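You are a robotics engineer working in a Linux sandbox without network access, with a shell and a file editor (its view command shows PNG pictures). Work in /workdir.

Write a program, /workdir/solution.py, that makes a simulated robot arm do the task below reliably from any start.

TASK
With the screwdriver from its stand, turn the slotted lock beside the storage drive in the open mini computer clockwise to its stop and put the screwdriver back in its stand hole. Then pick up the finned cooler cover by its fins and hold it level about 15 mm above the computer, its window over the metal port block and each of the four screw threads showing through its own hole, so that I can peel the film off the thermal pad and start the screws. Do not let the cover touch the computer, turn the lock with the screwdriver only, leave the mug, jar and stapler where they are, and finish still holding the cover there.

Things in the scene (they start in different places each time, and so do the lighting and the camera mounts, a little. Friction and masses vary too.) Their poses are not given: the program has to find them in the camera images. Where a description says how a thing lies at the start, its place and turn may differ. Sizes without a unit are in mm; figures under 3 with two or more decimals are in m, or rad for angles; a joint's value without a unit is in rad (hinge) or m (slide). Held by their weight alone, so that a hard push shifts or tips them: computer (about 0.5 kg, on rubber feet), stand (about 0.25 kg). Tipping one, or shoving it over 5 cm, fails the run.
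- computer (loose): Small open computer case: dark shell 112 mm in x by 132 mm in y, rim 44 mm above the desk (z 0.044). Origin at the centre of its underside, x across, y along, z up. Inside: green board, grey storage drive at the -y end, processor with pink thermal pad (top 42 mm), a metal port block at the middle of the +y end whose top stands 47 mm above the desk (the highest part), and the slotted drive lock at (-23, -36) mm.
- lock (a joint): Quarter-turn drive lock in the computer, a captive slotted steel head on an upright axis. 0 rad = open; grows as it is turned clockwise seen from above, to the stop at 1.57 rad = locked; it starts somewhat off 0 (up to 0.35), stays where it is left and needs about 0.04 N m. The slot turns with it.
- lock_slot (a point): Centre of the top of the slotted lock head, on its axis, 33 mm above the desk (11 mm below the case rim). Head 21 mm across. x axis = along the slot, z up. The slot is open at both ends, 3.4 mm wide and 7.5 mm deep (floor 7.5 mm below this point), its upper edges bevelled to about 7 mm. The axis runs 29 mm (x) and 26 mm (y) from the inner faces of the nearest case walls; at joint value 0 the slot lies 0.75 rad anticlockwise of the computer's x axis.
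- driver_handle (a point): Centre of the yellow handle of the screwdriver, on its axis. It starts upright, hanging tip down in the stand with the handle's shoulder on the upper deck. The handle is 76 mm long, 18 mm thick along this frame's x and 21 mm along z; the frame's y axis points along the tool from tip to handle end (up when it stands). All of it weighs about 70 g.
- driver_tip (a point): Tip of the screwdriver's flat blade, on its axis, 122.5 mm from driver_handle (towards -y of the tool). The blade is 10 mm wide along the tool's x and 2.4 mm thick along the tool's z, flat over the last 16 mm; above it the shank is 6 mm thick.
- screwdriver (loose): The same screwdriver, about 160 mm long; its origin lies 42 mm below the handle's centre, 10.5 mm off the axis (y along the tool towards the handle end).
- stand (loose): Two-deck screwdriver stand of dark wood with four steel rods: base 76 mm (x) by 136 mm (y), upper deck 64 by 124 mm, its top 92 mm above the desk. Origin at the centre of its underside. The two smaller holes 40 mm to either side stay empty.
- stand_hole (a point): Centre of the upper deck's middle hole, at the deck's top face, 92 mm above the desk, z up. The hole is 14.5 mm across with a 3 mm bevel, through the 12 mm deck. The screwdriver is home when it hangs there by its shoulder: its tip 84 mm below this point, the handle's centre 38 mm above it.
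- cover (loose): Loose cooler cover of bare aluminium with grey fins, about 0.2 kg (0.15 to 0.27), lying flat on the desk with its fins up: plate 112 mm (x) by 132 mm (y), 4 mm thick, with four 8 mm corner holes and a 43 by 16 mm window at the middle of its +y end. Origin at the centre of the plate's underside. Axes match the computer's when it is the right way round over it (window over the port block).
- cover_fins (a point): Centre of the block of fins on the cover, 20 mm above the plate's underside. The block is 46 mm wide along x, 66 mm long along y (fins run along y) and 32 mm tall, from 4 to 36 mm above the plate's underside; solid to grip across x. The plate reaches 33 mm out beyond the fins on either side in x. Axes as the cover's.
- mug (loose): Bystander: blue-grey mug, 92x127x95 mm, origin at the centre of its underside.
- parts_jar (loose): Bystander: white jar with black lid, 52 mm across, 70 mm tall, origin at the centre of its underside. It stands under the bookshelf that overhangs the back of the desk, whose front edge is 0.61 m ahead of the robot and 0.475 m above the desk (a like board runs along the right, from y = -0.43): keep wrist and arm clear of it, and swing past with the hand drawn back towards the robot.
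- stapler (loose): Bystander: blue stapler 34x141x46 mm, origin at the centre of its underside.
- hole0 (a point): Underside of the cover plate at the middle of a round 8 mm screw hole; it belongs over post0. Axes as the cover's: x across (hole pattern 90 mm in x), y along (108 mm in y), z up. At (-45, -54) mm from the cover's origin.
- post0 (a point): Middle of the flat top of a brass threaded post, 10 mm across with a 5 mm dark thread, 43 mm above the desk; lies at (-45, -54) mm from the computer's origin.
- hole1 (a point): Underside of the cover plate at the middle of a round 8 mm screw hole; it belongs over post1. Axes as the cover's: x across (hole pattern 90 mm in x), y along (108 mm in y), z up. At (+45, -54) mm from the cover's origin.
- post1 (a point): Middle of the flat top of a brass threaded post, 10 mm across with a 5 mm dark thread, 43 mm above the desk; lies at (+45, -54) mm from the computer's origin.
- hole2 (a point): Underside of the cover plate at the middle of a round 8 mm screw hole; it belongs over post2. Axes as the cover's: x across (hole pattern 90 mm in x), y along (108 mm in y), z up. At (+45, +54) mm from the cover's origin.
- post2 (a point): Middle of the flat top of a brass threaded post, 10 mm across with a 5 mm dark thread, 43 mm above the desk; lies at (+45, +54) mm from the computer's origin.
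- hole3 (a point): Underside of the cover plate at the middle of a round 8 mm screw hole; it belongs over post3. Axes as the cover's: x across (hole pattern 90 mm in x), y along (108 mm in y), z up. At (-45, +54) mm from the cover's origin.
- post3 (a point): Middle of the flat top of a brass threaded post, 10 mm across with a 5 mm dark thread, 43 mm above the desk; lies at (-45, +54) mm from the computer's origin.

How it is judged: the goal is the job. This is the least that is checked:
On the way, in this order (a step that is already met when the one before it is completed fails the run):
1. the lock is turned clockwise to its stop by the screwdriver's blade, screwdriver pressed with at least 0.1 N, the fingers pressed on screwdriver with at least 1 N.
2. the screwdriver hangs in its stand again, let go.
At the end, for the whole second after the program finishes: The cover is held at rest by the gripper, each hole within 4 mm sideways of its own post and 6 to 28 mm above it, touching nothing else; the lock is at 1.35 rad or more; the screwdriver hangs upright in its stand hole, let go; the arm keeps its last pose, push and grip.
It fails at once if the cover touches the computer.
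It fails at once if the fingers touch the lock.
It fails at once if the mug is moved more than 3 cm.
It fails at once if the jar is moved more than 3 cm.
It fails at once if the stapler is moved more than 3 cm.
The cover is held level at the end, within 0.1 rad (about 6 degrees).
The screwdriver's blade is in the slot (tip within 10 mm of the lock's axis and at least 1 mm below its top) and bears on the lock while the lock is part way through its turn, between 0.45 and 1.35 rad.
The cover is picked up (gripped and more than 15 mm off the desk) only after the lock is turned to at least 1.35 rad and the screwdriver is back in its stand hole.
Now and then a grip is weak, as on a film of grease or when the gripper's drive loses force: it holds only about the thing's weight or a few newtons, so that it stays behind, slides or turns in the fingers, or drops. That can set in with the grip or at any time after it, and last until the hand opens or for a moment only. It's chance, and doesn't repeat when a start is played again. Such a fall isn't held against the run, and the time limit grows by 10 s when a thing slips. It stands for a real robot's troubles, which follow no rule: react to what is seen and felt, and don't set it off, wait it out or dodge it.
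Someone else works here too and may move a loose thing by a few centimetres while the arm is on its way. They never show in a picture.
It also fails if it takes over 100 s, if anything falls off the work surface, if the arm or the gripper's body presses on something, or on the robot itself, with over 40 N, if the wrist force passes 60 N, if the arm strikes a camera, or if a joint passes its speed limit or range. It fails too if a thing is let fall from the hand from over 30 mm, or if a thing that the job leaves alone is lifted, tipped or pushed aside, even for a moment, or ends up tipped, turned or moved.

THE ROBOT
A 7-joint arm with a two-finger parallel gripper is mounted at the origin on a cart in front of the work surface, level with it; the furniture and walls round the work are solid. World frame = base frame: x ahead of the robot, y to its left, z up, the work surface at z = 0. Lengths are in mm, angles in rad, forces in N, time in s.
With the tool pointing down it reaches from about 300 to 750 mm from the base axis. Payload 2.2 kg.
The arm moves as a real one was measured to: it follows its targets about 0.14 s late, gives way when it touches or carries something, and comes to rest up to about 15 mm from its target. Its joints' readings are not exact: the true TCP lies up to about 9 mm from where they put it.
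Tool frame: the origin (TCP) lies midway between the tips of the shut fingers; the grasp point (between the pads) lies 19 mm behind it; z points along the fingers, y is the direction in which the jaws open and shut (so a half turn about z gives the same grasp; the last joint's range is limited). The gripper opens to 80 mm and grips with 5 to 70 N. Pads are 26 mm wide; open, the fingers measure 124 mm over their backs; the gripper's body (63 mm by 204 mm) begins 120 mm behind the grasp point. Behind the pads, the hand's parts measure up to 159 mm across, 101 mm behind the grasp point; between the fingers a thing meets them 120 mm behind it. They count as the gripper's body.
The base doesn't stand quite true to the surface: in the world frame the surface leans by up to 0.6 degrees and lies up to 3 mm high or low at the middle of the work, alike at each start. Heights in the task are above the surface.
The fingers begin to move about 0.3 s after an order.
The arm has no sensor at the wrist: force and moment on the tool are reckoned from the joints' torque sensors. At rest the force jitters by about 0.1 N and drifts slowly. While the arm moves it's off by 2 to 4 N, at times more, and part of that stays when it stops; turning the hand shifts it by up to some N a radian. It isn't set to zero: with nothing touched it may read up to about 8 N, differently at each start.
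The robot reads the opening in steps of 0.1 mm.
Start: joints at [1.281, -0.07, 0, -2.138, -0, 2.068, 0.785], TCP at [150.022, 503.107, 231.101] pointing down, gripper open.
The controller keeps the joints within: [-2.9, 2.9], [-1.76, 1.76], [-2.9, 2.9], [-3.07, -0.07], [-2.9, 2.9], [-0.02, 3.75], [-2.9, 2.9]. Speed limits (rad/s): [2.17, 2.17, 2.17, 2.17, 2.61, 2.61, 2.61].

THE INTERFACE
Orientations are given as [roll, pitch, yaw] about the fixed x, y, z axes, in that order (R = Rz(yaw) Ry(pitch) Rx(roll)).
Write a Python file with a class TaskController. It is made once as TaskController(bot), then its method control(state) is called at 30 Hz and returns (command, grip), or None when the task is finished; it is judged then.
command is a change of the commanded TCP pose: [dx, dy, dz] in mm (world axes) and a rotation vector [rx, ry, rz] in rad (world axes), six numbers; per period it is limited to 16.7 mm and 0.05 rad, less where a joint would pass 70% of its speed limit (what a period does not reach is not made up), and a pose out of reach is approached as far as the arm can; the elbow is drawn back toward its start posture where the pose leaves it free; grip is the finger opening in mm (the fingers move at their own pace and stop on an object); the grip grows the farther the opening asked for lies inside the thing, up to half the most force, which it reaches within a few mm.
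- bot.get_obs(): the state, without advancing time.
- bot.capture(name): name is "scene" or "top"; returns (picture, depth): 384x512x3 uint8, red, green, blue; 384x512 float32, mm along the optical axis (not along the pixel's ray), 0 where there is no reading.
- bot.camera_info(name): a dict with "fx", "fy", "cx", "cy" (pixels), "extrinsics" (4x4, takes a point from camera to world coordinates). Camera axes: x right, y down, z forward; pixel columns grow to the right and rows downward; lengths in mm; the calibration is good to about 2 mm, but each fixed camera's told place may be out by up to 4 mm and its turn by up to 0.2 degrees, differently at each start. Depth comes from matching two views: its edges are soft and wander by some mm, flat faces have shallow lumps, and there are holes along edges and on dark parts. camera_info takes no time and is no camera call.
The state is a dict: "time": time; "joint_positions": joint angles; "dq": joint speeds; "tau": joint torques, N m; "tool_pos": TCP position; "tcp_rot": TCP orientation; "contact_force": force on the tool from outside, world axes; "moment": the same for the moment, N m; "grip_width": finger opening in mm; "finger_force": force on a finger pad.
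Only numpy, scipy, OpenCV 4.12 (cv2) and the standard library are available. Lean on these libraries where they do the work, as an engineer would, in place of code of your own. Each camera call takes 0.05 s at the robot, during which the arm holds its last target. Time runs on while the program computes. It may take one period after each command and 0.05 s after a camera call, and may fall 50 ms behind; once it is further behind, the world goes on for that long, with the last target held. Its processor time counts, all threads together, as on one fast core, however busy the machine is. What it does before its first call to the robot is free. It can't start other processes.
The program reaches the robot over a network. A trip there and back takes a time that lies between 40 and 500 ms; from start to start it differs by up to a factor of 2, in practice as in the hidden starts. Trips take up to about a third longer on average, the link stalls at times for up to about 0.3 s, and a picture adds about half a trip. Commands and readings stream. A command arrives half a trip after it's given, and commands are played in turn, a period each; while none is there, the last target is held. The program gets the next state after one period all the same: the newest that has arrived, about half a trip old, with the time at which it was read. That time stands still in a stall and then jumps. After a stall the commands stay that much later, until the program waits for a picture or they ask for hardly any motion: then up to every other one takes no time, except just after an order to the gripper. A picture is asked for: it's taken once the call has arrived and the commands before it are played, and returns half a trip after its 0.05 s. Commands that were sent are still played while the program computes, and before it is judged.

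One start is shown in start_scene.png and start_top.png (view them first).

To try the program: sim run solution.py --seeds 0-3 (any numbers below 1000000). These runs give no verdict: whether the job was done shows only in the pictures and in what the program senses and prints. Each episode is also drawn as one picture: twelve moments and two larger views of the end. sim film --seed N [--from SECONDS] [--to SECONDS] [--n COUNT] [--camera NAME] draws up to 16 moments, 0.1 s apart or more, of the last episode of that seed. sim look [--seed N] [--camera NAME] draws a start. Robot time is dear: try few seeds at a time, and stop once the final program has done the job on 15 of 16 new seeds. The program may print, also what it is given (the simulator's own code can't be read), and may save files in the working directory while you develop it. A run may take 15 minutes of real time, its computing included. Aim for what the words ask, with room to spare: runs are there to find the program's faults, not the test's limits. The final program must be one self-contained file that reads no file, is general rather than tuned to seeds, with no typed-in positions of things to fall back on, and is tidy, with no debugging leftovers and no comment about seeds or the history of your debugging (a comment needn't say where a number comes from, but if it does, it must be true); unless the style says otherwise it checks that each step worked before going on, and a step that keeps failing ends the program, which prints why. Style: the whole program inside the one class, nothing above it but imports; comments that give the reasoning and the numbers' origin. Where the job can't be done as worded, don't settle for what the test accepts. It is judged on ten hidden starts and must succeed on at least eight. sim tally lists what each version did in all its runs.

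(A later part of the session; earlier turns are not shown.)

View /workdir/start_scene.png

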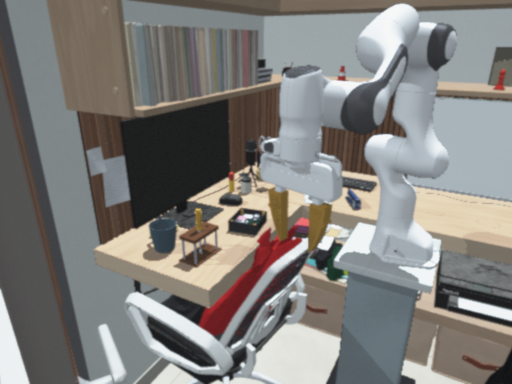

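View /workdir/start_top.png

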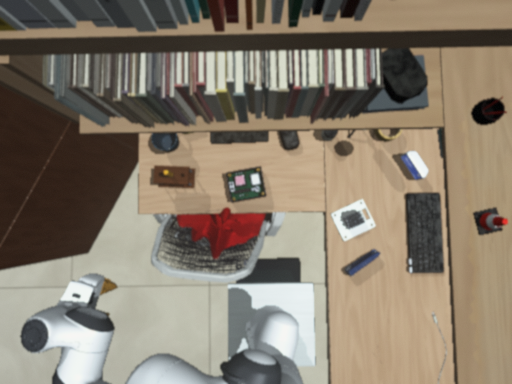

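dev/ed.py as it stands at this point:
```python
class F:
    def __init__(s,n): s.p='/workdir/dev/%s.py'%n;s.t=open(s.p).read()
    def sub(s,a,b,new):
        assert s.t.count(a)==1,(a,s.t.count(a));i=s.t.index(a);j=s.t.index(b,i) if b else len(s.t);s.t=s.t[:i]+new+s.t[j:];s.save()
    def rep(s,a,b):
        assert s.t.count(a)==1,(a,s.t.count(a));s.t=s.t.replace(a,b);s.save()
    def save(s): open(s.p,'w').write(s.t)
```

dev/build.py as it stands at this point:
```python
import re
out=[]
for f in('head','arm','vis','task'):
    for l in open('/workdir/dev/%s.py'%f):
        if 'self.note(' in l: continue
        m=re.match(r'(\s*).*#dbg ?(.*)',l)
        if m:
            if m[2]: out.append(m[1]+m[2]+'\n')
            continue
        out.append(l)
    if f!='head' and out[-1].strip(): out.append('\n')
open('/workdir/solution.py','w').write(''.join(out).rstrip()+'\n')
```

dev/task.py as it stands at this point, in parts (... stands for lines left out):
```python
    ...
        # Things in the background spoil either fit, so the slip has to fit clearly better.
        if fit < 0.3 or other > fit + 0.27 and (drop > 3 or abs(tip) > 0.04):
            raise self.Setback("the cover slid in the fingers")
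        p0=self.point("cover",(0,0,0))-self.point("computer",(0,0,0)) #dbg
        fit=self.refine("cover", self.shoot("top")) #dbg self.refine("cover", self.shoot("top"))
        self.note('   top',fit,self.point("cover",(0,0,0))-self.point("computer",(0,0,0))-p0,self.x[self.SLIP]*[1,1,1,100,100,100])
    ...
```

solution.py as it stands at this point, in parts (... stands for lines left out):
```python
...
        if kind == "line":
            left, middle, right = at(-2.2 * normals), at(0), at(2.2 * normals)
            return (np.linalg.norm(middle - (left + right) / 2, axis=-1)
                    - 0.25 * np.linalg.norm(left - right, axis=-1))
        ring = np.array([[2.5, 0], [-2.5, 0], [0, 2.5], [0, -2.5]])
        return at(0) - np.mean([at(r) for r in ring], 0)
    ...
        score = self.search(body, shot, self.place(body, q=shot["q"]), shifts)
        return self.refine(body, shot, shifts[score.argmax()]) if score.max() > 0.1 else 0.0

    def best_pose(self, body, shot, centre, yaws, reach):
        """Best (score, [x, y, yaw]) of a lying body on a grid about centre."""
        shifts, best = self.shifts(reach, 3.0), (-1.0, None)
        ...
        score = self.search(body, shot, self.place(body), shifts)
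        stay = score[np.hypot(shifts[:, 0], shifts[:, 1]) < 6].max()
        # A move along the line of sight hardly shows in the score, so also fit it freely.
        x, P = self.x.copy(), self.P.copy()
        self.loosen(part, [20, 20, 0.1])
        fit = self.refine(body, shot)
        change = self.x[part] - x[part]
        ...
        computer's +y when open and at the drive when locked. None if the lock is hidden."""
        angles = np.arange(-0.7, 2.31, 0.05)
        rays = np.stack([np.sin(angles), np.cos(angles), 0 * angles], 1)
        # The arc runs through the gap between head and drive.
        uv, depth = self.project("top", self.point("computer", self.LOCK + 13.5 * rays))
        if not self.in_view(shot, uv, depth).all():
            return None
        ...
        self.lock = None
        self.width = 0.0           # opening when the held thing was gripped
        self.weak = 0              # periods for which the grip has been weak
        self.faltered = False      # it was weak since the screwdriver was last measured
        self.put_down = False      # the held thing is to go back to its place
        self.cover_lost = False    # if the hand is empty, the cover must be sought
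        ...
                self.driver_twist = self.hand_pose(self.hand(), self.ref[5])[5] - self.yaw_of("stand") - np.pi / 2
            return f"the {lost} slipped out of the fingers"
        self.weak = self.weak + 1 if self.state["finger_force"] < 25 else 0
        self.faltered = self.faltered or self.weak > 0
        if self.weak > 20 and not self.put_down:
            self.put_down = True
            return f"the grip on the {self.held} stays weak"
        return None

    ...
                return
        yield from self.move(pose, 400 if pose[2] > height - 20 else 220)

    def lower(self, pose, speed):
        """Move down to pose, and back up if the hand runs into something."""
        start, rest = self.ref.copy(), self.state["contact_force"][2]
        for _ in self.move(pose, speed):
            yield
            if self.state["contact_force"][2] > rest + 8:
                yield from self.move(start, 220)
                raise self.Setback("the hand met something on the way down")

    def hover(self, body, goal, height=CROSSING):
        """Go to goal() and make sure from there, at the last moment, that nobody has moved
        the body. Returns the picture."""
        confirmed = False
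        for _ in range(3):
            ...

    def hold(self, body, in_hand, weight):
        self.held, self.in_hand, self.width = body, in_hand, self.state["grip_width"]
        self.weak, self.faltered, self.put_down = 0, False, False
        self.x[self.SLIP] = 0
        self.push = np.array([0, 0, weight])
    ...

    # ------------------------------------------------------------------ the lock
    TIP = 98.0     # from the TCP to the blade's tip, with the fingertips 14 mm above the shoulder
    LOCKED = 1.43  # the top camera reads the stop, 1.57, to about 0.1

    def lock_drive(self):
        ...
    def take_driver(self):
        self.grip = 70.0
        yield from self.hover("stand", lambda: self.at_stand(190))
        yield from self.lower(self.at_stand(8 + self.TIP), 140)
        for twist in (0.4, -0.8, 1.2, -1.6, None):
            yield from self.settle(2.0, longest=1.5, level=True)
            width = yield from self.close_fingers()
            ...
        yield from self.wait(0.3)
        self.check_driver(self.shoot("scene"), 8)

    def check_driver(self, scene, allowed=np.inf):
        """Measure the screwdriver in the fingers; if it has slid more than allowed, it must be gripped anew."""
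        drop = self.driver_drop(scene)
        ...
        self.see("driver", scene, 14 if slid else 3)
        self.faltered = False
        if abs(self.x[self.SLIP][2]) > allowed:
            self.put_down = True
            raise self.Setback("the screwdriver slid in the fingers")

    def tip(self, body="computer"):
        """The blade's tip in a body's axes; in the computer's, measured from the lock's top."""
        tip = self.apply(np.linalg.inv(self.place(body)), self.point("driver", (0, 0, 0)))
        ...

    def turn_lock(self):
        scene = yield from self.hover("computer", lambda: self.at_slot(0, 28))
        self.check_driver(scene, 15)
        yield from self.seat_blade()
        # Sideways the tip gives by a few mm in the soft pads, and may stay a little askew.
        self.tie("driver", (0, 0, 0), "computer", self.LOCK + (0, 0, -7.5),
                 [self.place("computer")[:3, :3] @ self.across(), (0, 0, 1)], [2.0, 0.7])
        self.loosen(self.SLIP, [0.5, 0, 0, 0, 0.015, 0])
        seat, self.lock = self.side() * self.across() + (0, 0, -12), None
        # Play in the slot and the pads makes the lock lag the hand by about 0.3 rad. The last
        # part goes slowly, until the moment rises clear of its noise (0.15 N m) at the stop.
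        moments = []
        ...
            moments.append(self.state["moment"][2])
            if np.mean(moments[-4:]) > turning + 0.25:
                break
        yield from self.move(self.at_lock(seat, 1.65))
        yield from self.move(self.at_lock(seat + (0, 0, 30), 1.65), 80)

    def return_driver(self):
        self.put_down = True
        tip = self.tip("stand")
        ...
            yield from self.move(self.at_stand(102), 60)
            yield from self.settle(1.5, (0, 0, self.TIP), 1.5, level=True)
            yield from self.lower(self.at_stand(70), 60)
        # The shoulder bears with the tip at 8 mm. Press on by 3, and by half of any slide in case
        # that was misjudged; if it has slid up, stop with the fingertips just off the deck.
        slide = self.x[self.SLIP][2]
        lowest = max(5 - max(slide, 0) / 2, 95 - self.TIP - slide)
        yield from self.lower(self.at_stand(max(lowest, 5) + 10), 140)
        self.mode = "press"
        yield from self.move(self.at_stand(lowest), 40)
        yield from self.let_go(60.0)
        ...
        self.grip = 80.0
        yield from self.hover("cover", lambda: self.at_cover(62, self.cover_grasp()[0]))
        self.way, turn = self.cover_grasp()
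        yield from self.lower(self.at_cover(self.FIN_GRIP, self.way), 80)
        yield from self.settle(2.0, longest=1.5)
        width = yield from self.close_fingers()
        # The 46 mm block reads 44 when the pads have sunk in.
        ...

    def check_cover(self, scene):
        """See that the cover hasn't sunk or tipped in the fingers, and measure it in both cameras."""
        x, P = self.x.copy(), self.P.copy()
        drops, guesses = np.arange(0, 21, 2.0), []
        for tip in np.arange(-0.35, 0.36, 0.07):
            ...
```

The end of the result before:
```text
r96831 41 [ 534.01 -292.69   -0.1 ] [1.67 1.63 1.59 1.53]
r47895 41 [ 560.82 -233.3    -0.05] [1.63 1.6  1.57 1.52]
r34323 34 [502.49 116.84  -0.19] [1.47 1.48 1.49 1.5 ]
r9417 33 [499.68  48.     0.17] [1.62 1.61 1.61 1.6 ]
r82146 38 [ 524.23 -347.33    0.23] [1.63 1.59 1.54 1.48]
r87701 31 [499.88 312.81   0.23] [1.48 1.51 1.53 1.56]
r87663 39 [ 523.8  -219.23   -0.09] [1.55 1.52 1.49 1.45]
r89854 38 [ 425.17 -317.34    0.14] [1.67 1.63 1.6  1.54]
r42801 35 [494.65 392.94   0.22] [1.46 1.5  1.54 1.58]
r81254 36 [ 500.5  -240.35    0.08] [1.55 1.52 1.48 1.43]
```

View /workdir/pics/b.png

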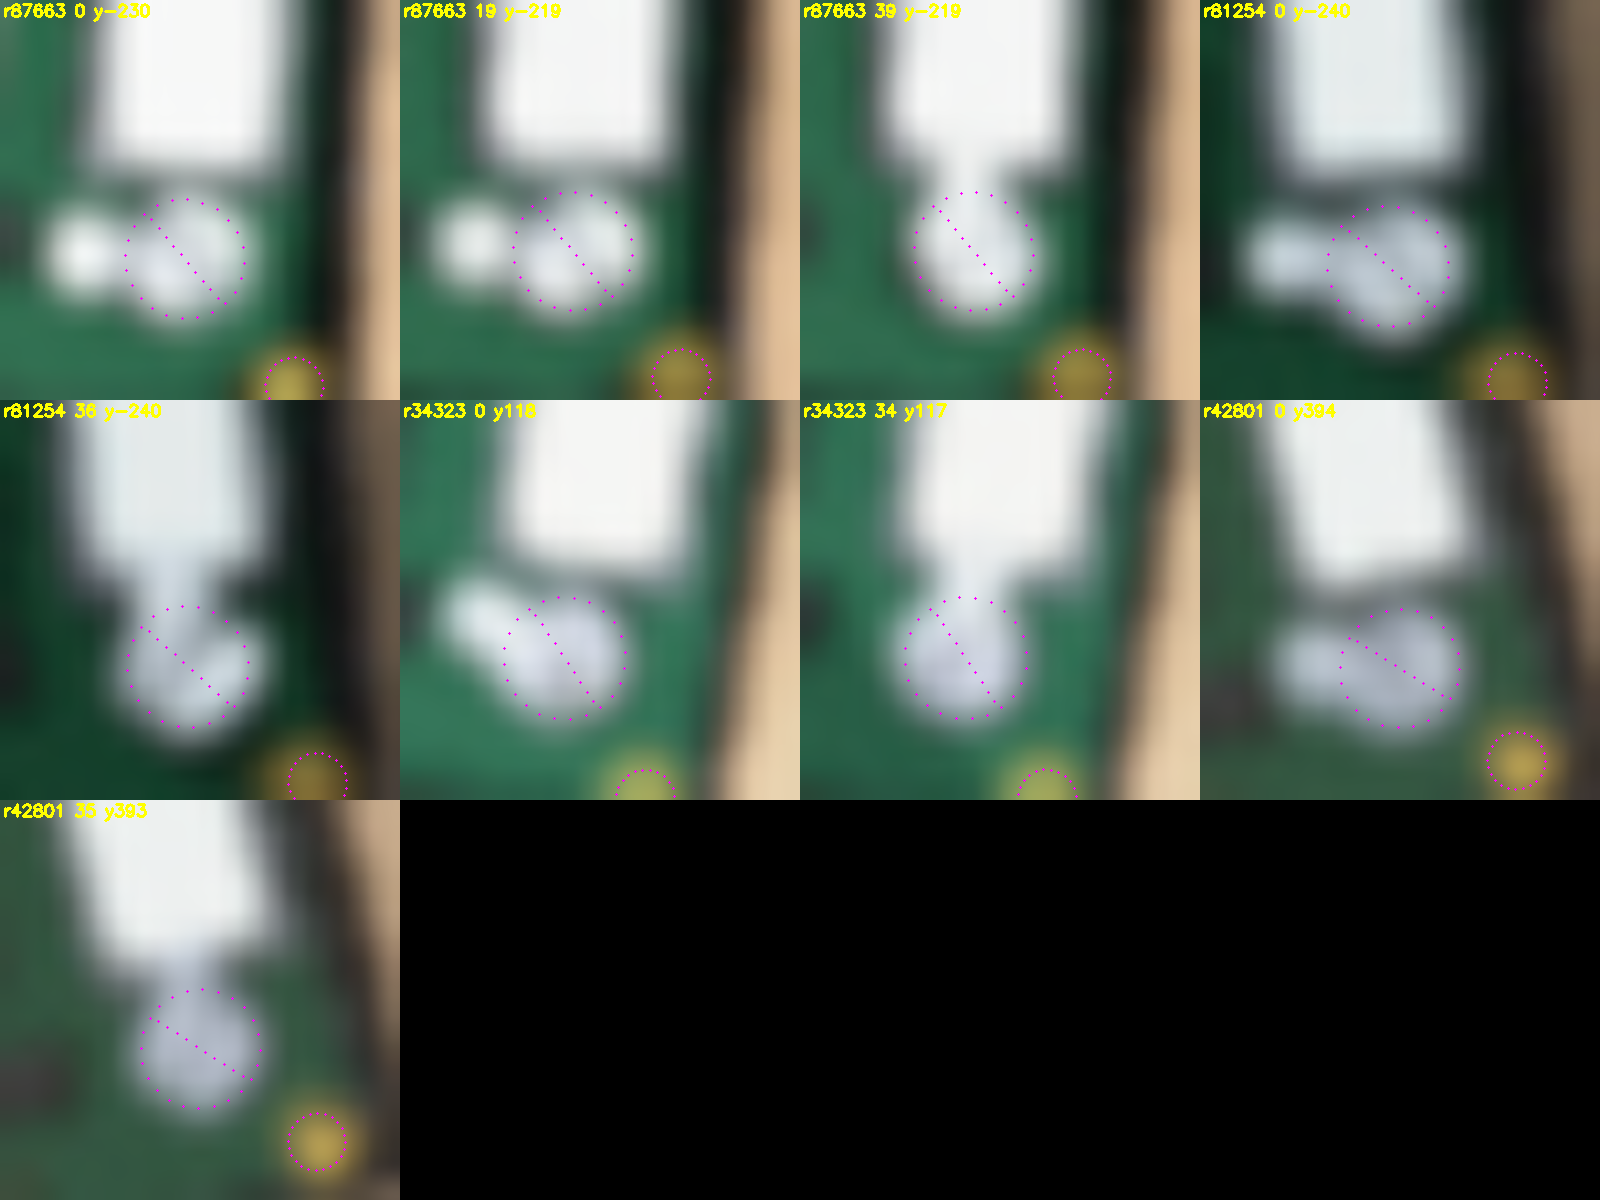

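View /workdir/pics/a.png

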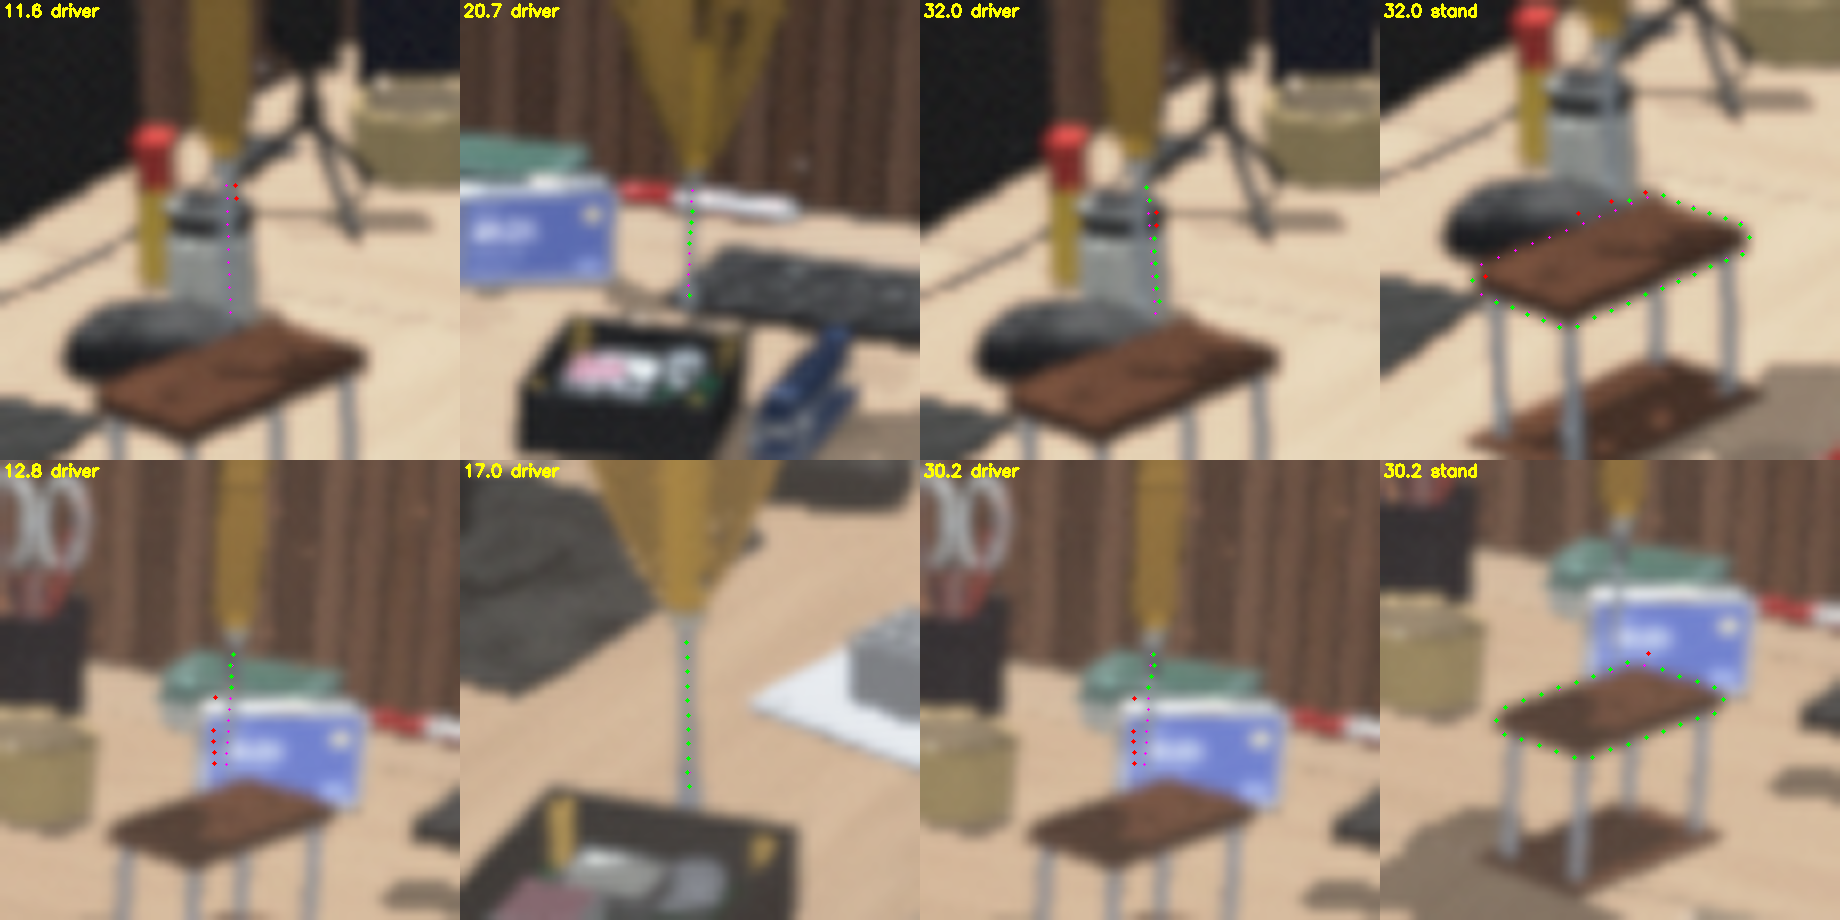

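```bash
cd /workdir/dev; python3 - <<'E'
from ed import F
a,v,t=F('arm'),F('vis'),F('task')
v.rep('''        # The arc runs through the gap between head and drive.
        uv, depth = self.project("top", self.point("computer", self.LOCK + 13.5 * rays))''','''        # The arc runs through the gap between head and drive, a little below the head's top.
        uv, depth = self.project("top", self.point("computer", self.LOCK + (0, 0, -4) + 13.5 * rays))''')
v.rep("- 0.25 * np.linalg.norm(left - right, axis=-1))","- 0.4 * np.linalg.norm(left - right, axis=-1))")
v.rep('''    def best_pose(self''','''    def see_held(self, shot, drops, tips):
        """Update from the held thing, which may have sunk by one of drops and swung about the
        jaws' axis by one of tips. Returns the fit and the slip (drop, swing) that it settled for."""
        body, x, P = self.held, self.x.copy(), self.P.copy()
        guesses = []
        for tip in tips:
            self.x[self.SLIP][4] = tip
            score = self.search(body, shot, self.place(body, q=shot["q"]), np.outer(drops, (0, 0, -1)))
            guesses.append((score.max(), drops[score.argmax()], tip))
        _, drop, tip = max(guesses)
        self.x[self.SLIP][[2, 4]] = x[self.SLIP][2] + drop, tip
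        self.loosen(self.SLIP, [1, 0, 2, 0, 0.04, 0])
        slid_fit, slid = self.refine(body, shot), (self.x, self.P)
        self.x, self.P = x.copy(), P
        fit = self.refine(body, shot)
        self.note('   held',body,fit,slid_fit,(slid[0]-x)[self.SLIP][[2,4]])
        # Clutter in the background can favour a false slip by up to about 0.2.
        if slid_fit < fit + 0.27:
            return fit, (0.0, 0.0)
        self.x, self.P = slid
        return slid_fit, (self.x - x)[self.SLIP][[2, 4]]

    def best_pose(self''')
t.rep("LOCKED = 1.43 ","LOCKED = 1.42 ")
t.rep("self.faltered = False      # it was weak since the screwdriver was last measured","self.disturbed = False     # the screwdriver may have shifted since it was last measured")
t.rep("self.faltered = self.faltered or self.weak > 0","self.disturbed = self.disturbed or self.weak > 0")
t.rep("self.weak, self.faltered, self.put_down","self.weak, self.disturbed, self.put_down")
t.sub('''    def check_driver''','''    def tip(self''','''    def check_driver(self, scene, allowed=np.inf, broadside=True):
        """Measure the screwdriver in the fingers; if it has slid more than allowed, it must be gripped anew."""
        drop = self.driver_drop(scene)
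        # The shoulder is only seen to a pixel, 4 mm, so less than that counts only after a weak grip.
        if self.disturbed or abs(drop) > 5:
            self.x[self.SLIP][2] += drop
            self.loosen(self.SLIP, [1, 0, 2, 0, 0.01, 0])
            self.disturbed = True
        self.note('driver',self.disturbed,drop,self.x[self.SLIP]*[1,1,1,100,100,100])
        if self.disturbed and broadside:
            self.see_held(scene, [0], np.arange(-0.2, 0.21, 0.02))
            self.disturbed = False
        else:
            fit=self.refine("driver", scene) #dbg self.refine("driver", scene)
            self.note('   shank',fit,self.x[self.SLIP]*[1,1,1,100,100,100])
        if abs(self.x[self.SLIP][2]) > allowed:
            self.put_down = True
            raise self.Setback("the screwdriver slid in the fingers")

''')
t.rep("self.check_driver(scene, 15)","self.check_driver(scene, 15, broadside=False)")
t.rep('''        self.put_down = True
        raise self.Setback("the blade doesn't find''','''        self.put_down = self.disturbed = True
        raise self.Setback("the blade doesn't find''')
t.rep("[0.5, 0, 0, 0, 0.015, 0]","[0.5, 0, 0, 0, 0.008, 0]")
t.sub('''        # Play in the slot and the pads''','''        yield from self.move(self.at_lock(seat, 1.65))''','''        # Play and give make the lock lag the hand by about 0.3 rad, and make the stop too soft
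        # to feel. So the hand turns 0.5 rad past it, which is harmless, and a picture tells.
        yield from self.move(self.at_lock(seat, 2.07), spin=1.1)
        yield from self.wait(0.2)
        self.note('turned',self.tip())
''')
t.sub('''    def lower(self''','''    def hover(self''','''    def lower(self, pose, speed):
        """Move down to pose. If the hand runs into something it backs up and returns False."""
        start, rest = self.ref.copy(), self.state["contact_force"][2]
        for _ in self.move(pose, speed):
            yield
            # In motion the force reading is off by up to 4 N.
            if self.state["contact_force"][2] > rest + 8:
                yield from self.move(start, 220)
                return False
        return True

''')
t.rep('''        yield from self.lower(self.at_stand(8 + self.TIP), 140)
''','''        if not (yield from self.lower(self.at_stand(8 + self.TIP), 140)):
            raise self.Setback("the fingers met something on the way down to the handle")
''')
t.rep('''        yield from self.lower(self.at_cover(self.FIN_GRIP, self.way), 80)
''','''        if not (yield from self.lower(self.at_cover(self.FIN_GRIP, self.way), 80)):
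            raise self.Setback("the fingers met something on the way down to the fins")
''')
t.sub('''    def return_driver''','''        # The shoulder bears''','''    def enter_stand(self):
        """Carry the screwdriver to the stand and put its blade through the hole."""
        height = self.CROSSING + max(0, self.x[self.SLIP][2])
        if self.ref[2] < height - 20:
            self.mode = "free"
            yield from self.move(np.r_[self.ref[:2], height, self.ref[3:]], 220)
        if self.disturbed:
            self.check_driver(self.shoot("scene"), broadside=False)
        self.check_driver((yield from self.hover("stand", lambda: self.at_stand(112))))
        # The fit is tightest along the blade's width, where the side camera is poorest too.
        for nudge in (0, 4, -8):
            self.x[self.LYING["stand"]][:2] += nudge * self.hand()[:2, 1]
            yield from self.move(self.at_stand(102), 60)
            yield from self.settle(1.5, (0, 0, self.TIP), 1.5, level=True)
            if (yield from self.lower(self.at_stand(62), 60)):
                return
        self.disturbed = True
        yield from self.overview("stand")
        raise self.Setback("the blade doesn't go into the stand's hole")

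    def return_driver(self):
        self.put_down = True
        tip = self.tip("stand")
        if np.hypot(*tip[:2]) > 8 or tip[2] > 80:
            yield from self.enter_stand()
''')
t.rep('''        yield from self.lower(self.at_stand(max(lowest, 5) + 10), 140)
''','''        if not (yield from self.lower(self.at_stand(max(lowest, 5) + 10), 140)):
            yield from self.move(self.at_stand(112), 170)
            raise self.Setback("the screwdriver doesn't go down into its stand")
''')
t.sub('''        x, P = self.x.copy(), self.P.copy()
        drops, guesses''','''        p0=self.point''','''        fit, (drop, swing) = self.see_held(scene, np.arange(0, 21, 2.0), np.arange(-0.35, 0.36, 0.07))
        if fit < 0.3 or drop > 3 or abs(swing) > 0.04:
            raise self.Setback("the cover slid in the fingers")
''')
E
python3 build.py; cat ../solution.py | sed -n '/running the job/,$p'
```

```text
    # ------------------------------------------------------------------ running the job
    class Setback(Exception):
        """A step went wrong in a way that another try may mend."""

    def __init__(self, bot):
        self.bot = bot
        self.state = bot.get_obs()
        self.tint = {}
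        self.driver_home = True
        self.driver_twist = 0.0    # turn of the hanging screwdriver against the stand
        self.lock = None
        self.width = 0.0           # opening when the held thing was gripped
        self.weak = 0              # periods for which the grip has been weak
        self.disturbed = False     # the screwdriver may have shifted since it was last measured
        self.put_down = False      # the held thing is to go back to its place
        self.cover_lost = False    # if the hand is empty, the cover must be sought
        self.way = 0.0             # the hand's yaw against the cover
        self.start_estimate()
        self.start_servo()
        self.job = self.run()

    def control(self, state):
        """The job is a generator that yields once a period; trouble with the grip is thrown into it."""
        self.state = state
        trouble = self.watch_grip()
        try:
            self.job.throw(self.Setback(trouble)) if trouble else next(self.job)
        except StopIteration:
            return None
        except RuntimeError as problem:
            print("Stopped:", problem)
            return None
        return self.servo(), self.grip

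    def watch_grip(self):
        """A sound grip reads 35 N and keeps its opening."""
        if not self.held:
            return None
        if self.state["grip_width"] < self.width - 8:
            lost, self.held, self.push, self.grip = self.held, None, np.zeros(3), 80.0
            if lost == "driver":
                self.driver_twist = self.hand_pose(self.hand(), self.ref[5])[5] - self.yaw_of("stand") - np.pi / 2
            return f"the {lost} slipped out of the fingers"
        self.weak = self.weak + 1 if self.state["finger_force"] < 25 else 0
        self.disturbed = self.disturbed or self.weak > 0
        if self.weak > 20 and not self.put_down:
            self.put_down = True
            return f"the grip on the {self.held} stays weak"
        return None

    def run(self):
        yield from self.survey()
        yield from self.persist(self.lock_drive)
        yield from self.persist(self.present_cover)

    def persist(self, step):
        for _ in range(5):
            try:
                yield from step()
                return
            except self.Setback as problem:
                print(f"At {self.state['time']:.1f} s: {problem}")
                reason = problem
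        raise RuntimeError(f"a step keeps failing, the last time because {reason}")

    # ------------------------------------------------------------------ moving about
    # The TCP crosses at this height: fingers and cover then clear the standing handle (168)
    # and a held screwdriver's tip the stand (92), while the hand stays under the shelves.
    CROSSING = 208.0

    def point(self, body, local):
        return self.apply(self.place(body), local)

    def yaw_of(self, body):
        return self.x[self.spot(body)][2]

    def tie(self, a, local_a, b, local_b, directions, sigma):
        """Tell the filter that two body points coincide along the given world directions."""
        p = self.point(a, local_a)
        directions = np.asarray(directions, float)
        H = np.c_[directions, np.cross(p, directions)] @ (self.twists(a) - self.twists(b))
        self.correct(H, directions @ (self.point(b, local_b) - p), np.diag(np.square(sigma)))

    @staticmethod
    def lean(p):
        """Tip, about x and y, that keeps a wrist above p some 10 mm from the shelves
        (edges at x = 610 and y = -430, 475 up; the wrist's radius is about 44)."""
        return np.array([min(0, p[1] + 376), min(0, 556 - p[0])]) / (475 - p[2])

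    def over(self, body, local, yaw, forward=0.0):
        """Hand pose that puts the origin of what it holds (or else the TCP) on a point of a
        lying body, with the hand at the given yaw. It leans forward by as much as asked
        or as the shelves demand, and not at all if forward is None."""
        T = self.place(body) @ self.frame(local, (0, 0, yaw - self.yaw_of(body)))
        if forward is not None:
            lean = np.minimum(self.lean(T[:3, 3]), (0, -forward))
            T[:3, :3] = self.frame(turn=(*lean, 0))[:3, :3] @ T[:3, :3]
        T = T @ np.diag([1.0, -1, -1, 1])
        if self.held:
            slip = self.x[self.SLIP]
            T = T @ self.frame(-self.in_hand[:3, 3]) @ np.linalg.inv(self.frame(slip[:3], slip[3:]))
        return self.hand_pose(T, yaw)

    def travel(self, pose, height=CROSSING):
        """Rise to height, cross over and come down on pose."""
        def above(low):
            p = np.r_[low[:2], height]
            return np.r_[p, self.lean(p), low[5]]

        self.mode = "free"
        if np.hypot(*(pose - self.ref)[:2]) > 12:
            if self.ref[2] < height - 20:
                yield from self.move(above(self.ref), 220)
            if pose[2] < height - 20:
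                yield from self.move(above(pose))
                yield from self.move(pose, 220)
                return
        yield from self.move(pose, 400 if pose[2] > height - 20 else 220)

    def lower(self, pose, speed):
        """Move down to pose. If the hand runs into something it backs up and returns False."""
        start, rest = self.ref.copy(), self.state["contact_force"][2]
        for _ in self.move(pose, speed):
            yield
            # In motion the force reading is off by up to 4 N.
            if self.state["contact_force"][2] > rest + 8:
                yield from self.move(start, 220)
                return False
        return True

    def hover(self, body, goal, height=CROSSING):
        """Go to goal() and make sure from there, at the last moment, that nobody has moved
        the body. Returns the picture."""
        confirmed = False
        for _ in range(3):
            yield from self.travel(goal(), height)
            yield from self.settle(2.0, longest=0.8)
            scene = self.shoot("scene")
            if not self.held:
                self.see("hand", scene, 4)
            if self.unmoved(body, scene) or confirmed:
                return scene
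            before, height = self.point(body, (0, 0, 0)), self.CROSSING
            yield from self.overview(body)
            confirmed = np.linalg.norm(self.point(body, (0, 0, 0)) - before) < 5
        raise self.Setback(f"the {body} won't stay put")

    def step_aside(self, y):
        """Draw the arm out of the top camera's view of the desk around y."""
        aside = np.r_[470, y - 290 if y > 130 else y + 290, self.CROSSING, 0, 0, self.ref[5]]
        aside[5] = self.within_range(aside, aside[5])
        yield from self.travel(aside)
        yield from self.wait(0.35)

    def overview(self, body):
        """Find a body afresh from above."""
        yield from self.step_aside(self.x[self.LYING[body]][1])
        if not self.detect(body, self.shoot("top")):
            raise self.Setback(f"can't find the {body}")

    @staticmethod
    def wrist_angle(p, yaw):
        """Where the last joint stands for an upright hand at p."""
        return np.pi / 4 + np.arctan2(p[1], p[0]) - yaw

    def within_range(self, p, yaw):
        angle = self.wrist_angle(p, yaw)
        return yaw + angle - np.clip(angle, -2.7, 2.7)

    def close_fingers(self):
        """Shut the fingers and return their opening once they press, or 0."""
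        self.grip, steady = 0.0, 0
        for _ in range(round(2.0 / self.DT)):
            yield
            steady = steady + 1 if self.state["finger_force"] > 25 else 0
            if steady >= 4:
                return self.state["grip_width"]
        return 0.0

    def hold(self, body, in_hand, weight):
        self.held, self.in_hand, self.width = body, in_hand, self.state["grip_width"]
        self.weak, self.disturbed, self.put_down = 0, False, False
        self.x[self.SLIP] = 0
        self.push = np.array([0, 0, weight])

    def let_go(self, opening):
        self.grip, self.held = opening, None
        for _ in range(round(2.0 / self.DT)):
            yield
            if self.state["grip_width"] > opening - 15:
                break
        self.push, self.mode = np.zeros(3), "free"

    # ------------------------------------------------------------------ first look
    def survey(self):
        """Find the things, then show the fingers to both cameras near where precision is needed."""
        top, scene = self.shoot("top"), self.shoot("scene")
        for body in self.LYING:
            if not (self.detect(body, top) or self.detect(body, self.shoot("top"))):
                raise RuntimeError(f"can't find the {body}")
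            self.see(body, scene, 14)
        self.lock = self.lock_angle(top)
        self.see("hand", scene, 18)
        self.grip = 70.0
        # The side camera is poor at y, so the top one must give it: with the jaws along y the
        # fingers look symmetric, and blur can't bias them. They lean forward from under the
        # wrist, and are shown against the bare desk between the things.
        eye = self.place("top")[:3, 3]
        ys = np.sort([self.x[part][1] for part in self.LYING.values()])
        shown = 0
        for y in eye[1] + 0.85 * ((ys[1:] + ys[:-1])[::-1] / 2 - eye[1]):
            yield from self.move([510, y, 215, (y - eye[1]) / 1200, -0.6, 0])
            yield from self.wait(0.4)
            top, scene = self.shoot("top"), self.shoot("scene")
            self.see("hand", scene, 10)
            shown += self.see("hand", top, 14) > 0.4
        if not shown:
            raise RuntimeError("can't make out the fingers")

    # ------------------------------------------------------------------ the lock
    TIP = 98.0     # from the TCP to the blade's tip, with the fingertips 14 mm above the shoulder
    LOCKED = 1.42  # the top camera reads the stop, 1.57, to about 0.1

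    def lock_drive(self):
        """Lock the drive and hang the screwdriver up, from whatever state a setback has left."""
        if self.held and (self.put_down or self.lock is None):
            yield from self.return_driver()
        if not (self.held or self.driver_home):
            yield from self.find_driver()
        if self.lock is None:
            yield from self.inspect_lock()
        if self.lock < self.LOCKED:
            if not self.held:
                yield from self.take_driver()
            yield from self.turn_lock()
            yield from self.return_driver()
            yield from self.inspect_lock()
            if self.lock < self.LOCKED:
                raise self.Setback(f"the lock has only come to {self.lock:.2f} rad")

    def at_stand(self, z):
        """The jaws close along the stand's x, on the handle's 18 mm flats; the blade then lies along the jaws' axis."""
        return self.over("stand", (0, 0, z), self.yaw_of("stand") + self.driver_twist + np.pi / 2)

    def take_driver(self):
        self.grip = 70.0
        yield from self.hover("stand", lambda: self.at_stand(190))
        if not (yield from self.lower(self.at_stand(8 + self.TIP), 140)):
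            raise self.Setback("the fingers met something on the way down to the handle")
        for twist in (0.4, -0.8, 1.2, -1.6, None):
            yield from self.settle(2.0, longest=1.5, level=True)
            width = yield from self.close_fingers()
            # The pads sink in by 1.8 mm, so the flats read 16.2; a slanted handle reads more.
            if 15 < width < 17.5:
                break
            yield from self.let_go(60.0)
            if width < 15 or twist is None:
                raise self.Setback("the fingers didn't close firmly on the handle's flats")
            self.driver_twist += twist
            yield from self.move(self.at_stand(8 + self.TIP))
        self.driver_home = False
        self.hold("driver", np.array([[0, 1, 0, 0], [1, 0, 0, 0], [0, 0, -1, self.TIP], [0, 0, 0, 1]]), 0.7)
        # The jaws centre the handle one way; the other ways it stays as it hung.
        self.forget(self.SLIP, [4, 0.3, 4, 0.004, 0.03, 0.02])
        along, _, down = self.hand()[:3, :3].T
        self.tie("driver", (0, 0, 117), "stand", (0, 0, 125), [along, down], [0.5, 0.5])
        self.tie("driver", (0, 0, 0), "stand", (0, 0, 8), [along], [0.8])
        self.loosen(self.LYING["stand"], [0.5, 0.5, 0.01])
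        # What the jaws don't fix is then turned across the side camera's view, to be measured.
        sight = self.point("stand", (0, 0, 0)) - self.place("scene")[:3, 3]
        self.driver_twist = np.arctan2(sight[1], sight[0]) - self.yaw_of("stand")
        self.loosen(self.SLIP, [1, 0, 0, 0, 0.01, 0])
        yield from self.move(self.at_stand(110), 170)
        yield from self.wait(0.3)
        self.check_driver(self.shoot("scene"), 8)

    def check_driver(self, scene, allowed=np.inf, broadside=True):
        """Measure the screwdriver in the fingers; if it has slid more than allowed, it must be gripped anew."""
        drop = self.driver_drop(scene)
        # The shoulder is only seen to a pixel, 4 mm, so less than that counts only after a weak grip.
        if self.disturbed or abs(drop) > 5:
            self.x[self.SLIP][2] += drop
            self.loosen(self.SLIP, [1, 0, 2, 0, 0.01, 0])
            self.disturbed = True
        if self.disturbed and broadside:
            self.see_held(scene, [0], np.arange(-0.2, 0.21, 0.02))
            self.disturbed = False
        else:
            self.refine("driver", scene)
        if abs(self.x[self.SLIP][2]) > allowed:
            self.put_down = True
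            raise self.Setback("the screwdriver slid in the fingers")

    def tip(self, body="computer"):
        """The blade's tip in a body's axes; in the computer's, measured from the lock's top."""
        tip = self.apply(np.linalg.inv(self.place(body)), self.point("driver", (0, 0, 0)))
        return tip - self.LOCK if body == "computer" else tip

    def at_lock(self, offset, angle):
        """Hand pose with the tip at offset from the lock and the blade at a lock angle."""
        return self.over("computer", self.LOCK + offset, self.yaw_of("computer") + 0.75 - angle + np.pi / 2)

    def at_slot(self, side, z):
        """Hand pose with the blade along the slot, side mm across it and z mm above the lock."""
        return self.at_lock(side * self.across() + (0, 0, z), self.lock)

    def across(self):
        return np.array([-np.sin(0.75 - self.lock), np.cos(0.75 - self.lock), 0])

    def side(self):
        return self.tip() @ self.across()

    def press_blade(self, side, z):
        """Lean the blade on whatever is above z; returns the height at which it comes to rest."""
        self.mode = "press"
        yield from self.move(self.at_slot(side, z), 38)
        yield from self.wait(0.3)
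        for _ in range(round(0.7 / self.DT)):
            if abs(self.kinematics(self.state["joint_positions"])[1][2] @ self.state["dq"]) < 3:
                break
            yield
        return self.tip()[2]

    def slide_blade(self, start, top):
        """Drag the blade lightly to and fro, ever further from start, until it begins to sink.
        Returns how far it could be moved."""
        self.mode, passed = "drag", [self.side()]
        yield from self.move(self.at_slot(self.side(), top - 3.5))
        for reach in (-3, 3, -7, 7):
            # The arm gives 3 to 4 mm a newton, so the target has to lead the dragging tip.
            way = np.sign(reach)
            lead = self.side() + 2 * way
            while (self.tip()[2] > top - 0.8 and (start + reach - self.side()) * way > 0
                   and abs(lead - self.side()) < 13):
                lead += way * 11 * self.DT
                self.ref = self.at_slot(lead, top - 3.5)
                passed.append(self.side())
                yield
        self.ref = self.at_slot(self.side(), top - 3.5)
        return np.ptp(passed)

    def seat_blade(self):
        """Sink the blade to the slot's floor. The bevel catches it within 2 mm, which is also
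        about the cameras' error, so it often has to feel for the slot."""
        start = -1.0     # on average the slot is found this far from where it is seen
        for _ in range(3):
            self.mode = "free"
            yield from self.move(self.at_slot(start, 7), 60)
            yield from self.settle(0.8, (0, 0, self.TIP), 1.2, level=True)
            yield from self.move(self.at_slot(start, 2), 25)
            top = yield from self.press_blade(start, -12)
            if not -11 < top < 8:
                raise self.Setback("the blade didn't meet the lock at the expected height")
            # The floor lies 7.5 mm below the top, and heights are known to about 2.5 mm.
            if top < -4.5:
                return
            travel = yield from self.slide_blade(start, top)
            sunk = top - (yield from self.press_blade(self.side(), top - 13))
            # A blade that wouldn't slide either way was in the slot all along.
            if 4 < sunk < 9.5 or sunk <= 4 and travel < 3:
                return
            # Deeper than the floor means it ran off the head's rim, 11 mm from the slot.
            start = self.side() - 11 * np.sign(self.side() - start) if sunk > 4 else 0.0
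            self.mode = "free"
            yield from self.move(self.at_lock((*self.tip()[:2], 7), self.lock), 60)
        self.put_down = self.disturbed = True
        raise self.Setback("the blade doesn't find the slot")

    def turn_lock(self):
        scene = yield from self.hover("computer", lambda: self.at_slot(0, 28))
        self.check_driver(scene, 15, broadside=False)
        yield from self.seat_blade()
        # Sideways the tip gives by a few mm in the soft pads, and may stay a little askew.
        self.tie("driver", (0, 0, 0), "computer", self.LOCK + (0, 0, -7.5),
                 [self.place("computer")[:3, :3] @ self.across(), (0, 0, 1)], [2.0, 0.7])
        self.loosen(self.SLIP, [0.5, 0, 0, 0, 0.008, 0])
        seat, self.lock = self.side() * self.across() + (0, 0, -12), None
        # Play and give make the lock lag the hand by about 0.3 rad, and make the stop too soft
        # to feel. So the hand turns 0.5 rad past it, which is harmless, and a picture tells.
        yield from self.move(self.at_lock(seat, 2.07), spin=1.1)
        yield from self.wait(0.2)
        yield from self.move(self.at_lock(seat, 1.65))
        yield from self.move(self.at_lock(seat + (0, 0, 30), 1.65), 80)

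    def enter_stand(self):
        """Carry the screwdriver to the stand and put its blade through the hole."""
        height = self.CROSSING + max(0, self.x[self.SLIP][2])
        if self.ref[2] < height - 20:
            self.mode = "free"
            yield from self.move(np.r_[self.ref[:2], height, self.ref[3:]], 220)
        if self.disturbed:
            self.check_driver(self.shoot("scene"), broadside=False)
        self.check_driver((yield from self.hover("stand", lambda: self.at_stand(112))))
        # The fit is tightest along the blade's width, where the side camera is poorest too.
        for nudge in (0, 4, -8):
            self.x[self.LYING["stand"]][:2] += nudge * self.hand()[:2, 1]
            yield from self.move(self.at_stand(102), 60)
            yield from self.settle(1.5, (0, 0, self.TIP), 1.5, level=True)
            if (yield from self.lower(self.at_stand(62), 60)):
                return
        self.disturbed = True
        yield from self.overview("stand")
        raise self.Setback("the blade doesn't go into the stand's hole")

    def return_driver(self):
        self.put_down = True
        tip = self.tip("stand")
        if np.hypot(*tip[:2]) > 8 or tip[2] > 80:
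            yield from self.enter_stand()
        # The shoulder bears with the tip at 8 mm. Press on by 3, and by half of any slide in case
        # that was misjudged; if it has slid up, stop with the fingertips just off the deck.
        slide = self.x[self.SLIP][2]
        lowest = max(5 - max(slide, 0) / 2, 95 - self.TIP - slide)
        if not (yield from self.lower(self.at_stand(max(lowest, 5) + 10), 140)):
            yield from self.move(self.at_stand(112), 170)
            raise self.Setback("the screwdriver doesn't go down into its stand")
        self.mode = "press"
        yield from self.move(self.at_stand(lowest), 40)
        yield from self.let_go(60.0)
        self.loosen(self.LYING["stand"], [1, 1, 0.01])
        yield from self.move(self.at_stand(200), 220)
        yield from self.wait(0.25)
        self.driver_home = self.handle_in_stand(self.shoot("scene"))
        if not self.driver_home:
            raise self.Setback("the screwdriver isn't hanging in its stand")

    def inspect_lock(self):
        """Find the computer again, which the turn may have nudged, and read the lock."""
        for view in ("here", "over the cover", "aside"):
            if view == "over the cover":
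                yield from self.travel(self.at_cover(self.CROSSING, self.cover_grasp()[0]))
                yield from self.wait(0.25)
            elif view == "aside":
                yield from self.step_aside(self.x[self.LYING["computer"]][1])
            top = self.shoot("top")
            if self.detect("computer", top):
                self.lock = self.lock_angle(top)
                if self.lock is not None:
                    return
        raise self.Setback("can't see the lock")

    def find_driver(self):
        """After a slip it mostly still hangs in the stand."""
        self.grip = 70.0
        yield from self.overview("stand")
        self.driver_home = self.handle_in_stand(self.shoot("scene"))
        if not self.driver_home:
            raise RuntimeError("the screwdriver has fallen, and this program can't stand it up again")

    # ------------------------------------------------------------------ the cover
    FIN_GRIP = 12.0    # height of the fingertips over the plate's underside: 8 mm clear of the plate
    HOLD = 60.0        # the plate's underside ends 16 mm over the rim and 13 mm over the port block

    def at_cover(self, z, way):
        return self.over("cover's place", (0, 0, z), self.yaw_of("cover") + way)

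    def cover_grasp(self):
        """The hand's yaw against the cover, and the turn on the spot that must come first
        when the last joint can reach neither grasp both here and over the computer."""
        options = []
        for way in np.pi * np.arange(-2.5, 3):
            here = self.wrist_angle(self.x[self.LYING["cover"]], self.yaw_of("cover") + way)
            there = self.wrist_angle(self.x[self.LYING["computer"]], self.yaw_of("computer") + self.wrap(way))
            options.append((max(abs(here), abs(there)), way, here))
        worst, way, here = min(options)
        if worst < 2.8:
            return way, 0.0
        _, way, here = min(options, key=lambda option: abs(option[2]))
        return way, np.copysign(0.55 - abs(here), -here)

    def present_cover(self):
        """Pick up the cover and hold it over the computer, from whatever state a setback has left."""
        if self.held:
            yield from self.set_cover_down()
        if self.cover_lost:
            yield from self.find_cover()
        turn = yield from self.take_cover()
        if turn:
            self.x[self.LYING["cover"]][2] += turn
            yield from self.set_cover_down()
            yield from self.take_cover()
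        yield from self.align_cover()

    def find_cover(self):
        """After a slip it lies somewhere under the hand's way: on the desk or on the computer."""
        self.grip = 80.0
        for y in (self.hand()[1, 3], -300, 300):
            yield from self.step_aside(y)
            top = self.shoot("top")
            for self.cover_rest in (0.0, 45.0):
                if self.detect("cover", top):
                    self.cover_lost = False
                    return
        raise RuntimeError("the cover has fallen and isn't lying flat in view")

    def take_cover(self):
        self.grip = 80.0
        yield from self.hover("cover", lambda: self.at_cover(62, self.cover_grasp()[0]))
        self.way, turn = self.cover_grasp()
        if not (yield from self.lower(self.at_cover(self.FIN_GRIP, self.way), 80)):
            raise self.Setback("the fingers met something on the way down to the fins")
        yield from self.settle(2.0, longest=1.5)
        width = yield from self.close_fingers()
        # The 46 mm block reads 44 when the pads have sunk in.
        if abs(width - 44) > 1.5:
            yield from self.let_go(80.0)
            self.cover_lost = width > 40
            raise self.Setback("the fingers didn't close firmly on the fins")
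        self.cover_lost = True
        self.hold("cover", np.diag([1.0, -1, -1, 1]) @ self.frame((0, 0, -self.FIN_GRIP), (0, 0, -self.way)), 2.0)
        # The jaws centre and square it across the fins; the other ways it stays as it lay.
        self.forget(self.SLIP, [5, 0.3, 5, 0.004, 0.03, 0.004])
        along, _, down = self.hand()[:3, :3].T
        self.tie("cover", (0, 0, 0), "cover's place", (0, 0, 0), [along], [0.3])
        for y in (-66, 66):
            self.tie("cover", (0, y, 0), "cover's place", (0, y, 0), [down], [0.5])
        # A small lift shows that it comes along, and here the top camera may see a corner of it.
        yield from self.move(self.ref + (0, 0, 20, 0, 0, 0), 60)
        yield from self.wait(0.35)
        self.check_cover(self.shoot("scene"))
        return turn

    def check_cover(self, scene):
        """See that the cover hasn't sunk or tipped in the fingers, and measure it in both cameras."""
        fit, (drop, swing) = self.see_held(scene, np.arange(0, 21, 2.0), np.arange(-0.35, 0.36, 0.07))
        if fit < 0.3 or drop > 3 or abs(swing) > 0.04:
            raise self.Setback("the cover slid in the fingers")
        self.refine("cover", self.shoot("top"))

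    def cover_height(self, goal):
        """The cover crosses just above the mug, since a low fall does least harm, unless the stand is near its way."""
        a, b, stand = self.ref[:2], goal[:2], self.x[self.LYING["stand"]][:2]
        nearest = a + (b - a) * np.clip((stand - a) @ (b - a) / max((b - a) @ (b - a), 1), 0, 1)
        return self.CROSSING if np.linalg.norm(nearest - stand) < 175 else 130.0

    def set_cover_down(self):
        """Lay the cover where it was taken; opening the hand also ends a weak grip."""
        self.put_down = True
        goal = self.at_cover(25, self.way)
        yield from self.travel(goal, self.cover_height(goal))
        self.mode = "press"
        yield from self.move(self.at_cover(-2, self.way), 50)
        yield from self.wait(0.2)
        yield from self.let_go(80.0)
        self.loosen(self.LYING["cover"], [2, 2, 0.02])
        self.cover_lost = False

    def align_cover(self):
        def goal(z, forward=None):
            return self.over("computer", (0, 0, z), self.yaw_of("computer") + self.wrap(self.way), forward)

        # Leaning forward brings the cover out from under the wrist, into the top camera's view.
        scene = yield from self.hover("computer", lambda: goal(115, 0.3), self.cover_height(goal(115)))
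        self.check_cover(scene)
        good, sought = 0, False
        for _ in range(7):
            yield from self.move(goal(self.HOLD), 70)
            yield from self.settle(0.8, longest=1.5)
            scene = self.shoot("scene")
            if not self.unmoved("computer", scene) and not sought:
                good, sought = 0, True
                yield from self.overview("computer")
                yield from self.travel(goal(115, 0.0))
                continue
            self.check_cover(scene)
            holes = self.point("cover", self.POSTS * (1, 1, 0))
            miss = self.apply(np.linalg.inv(self.place("computer")), holes) - self.POSTS
            sideways = np.hypot(miss[:, 0], miss[:, 1]).max()
            good = good + 1 if sideways < 2.0 and np.abs(miss[:, 2] - (self.HOLD - 43)).max() < 3 else 0
            # Two looks in a row also show that it isn't creeping out of the fingers.
            if good >= 2 and sideways < 1.2 or good >= 4:
                print(f"Done at {self.state['time']:.1f} s: holes within {sideways:.1f} mm of the posts.")
                return
        raise self.Setback("the cover doesn't settle over the posts")
```

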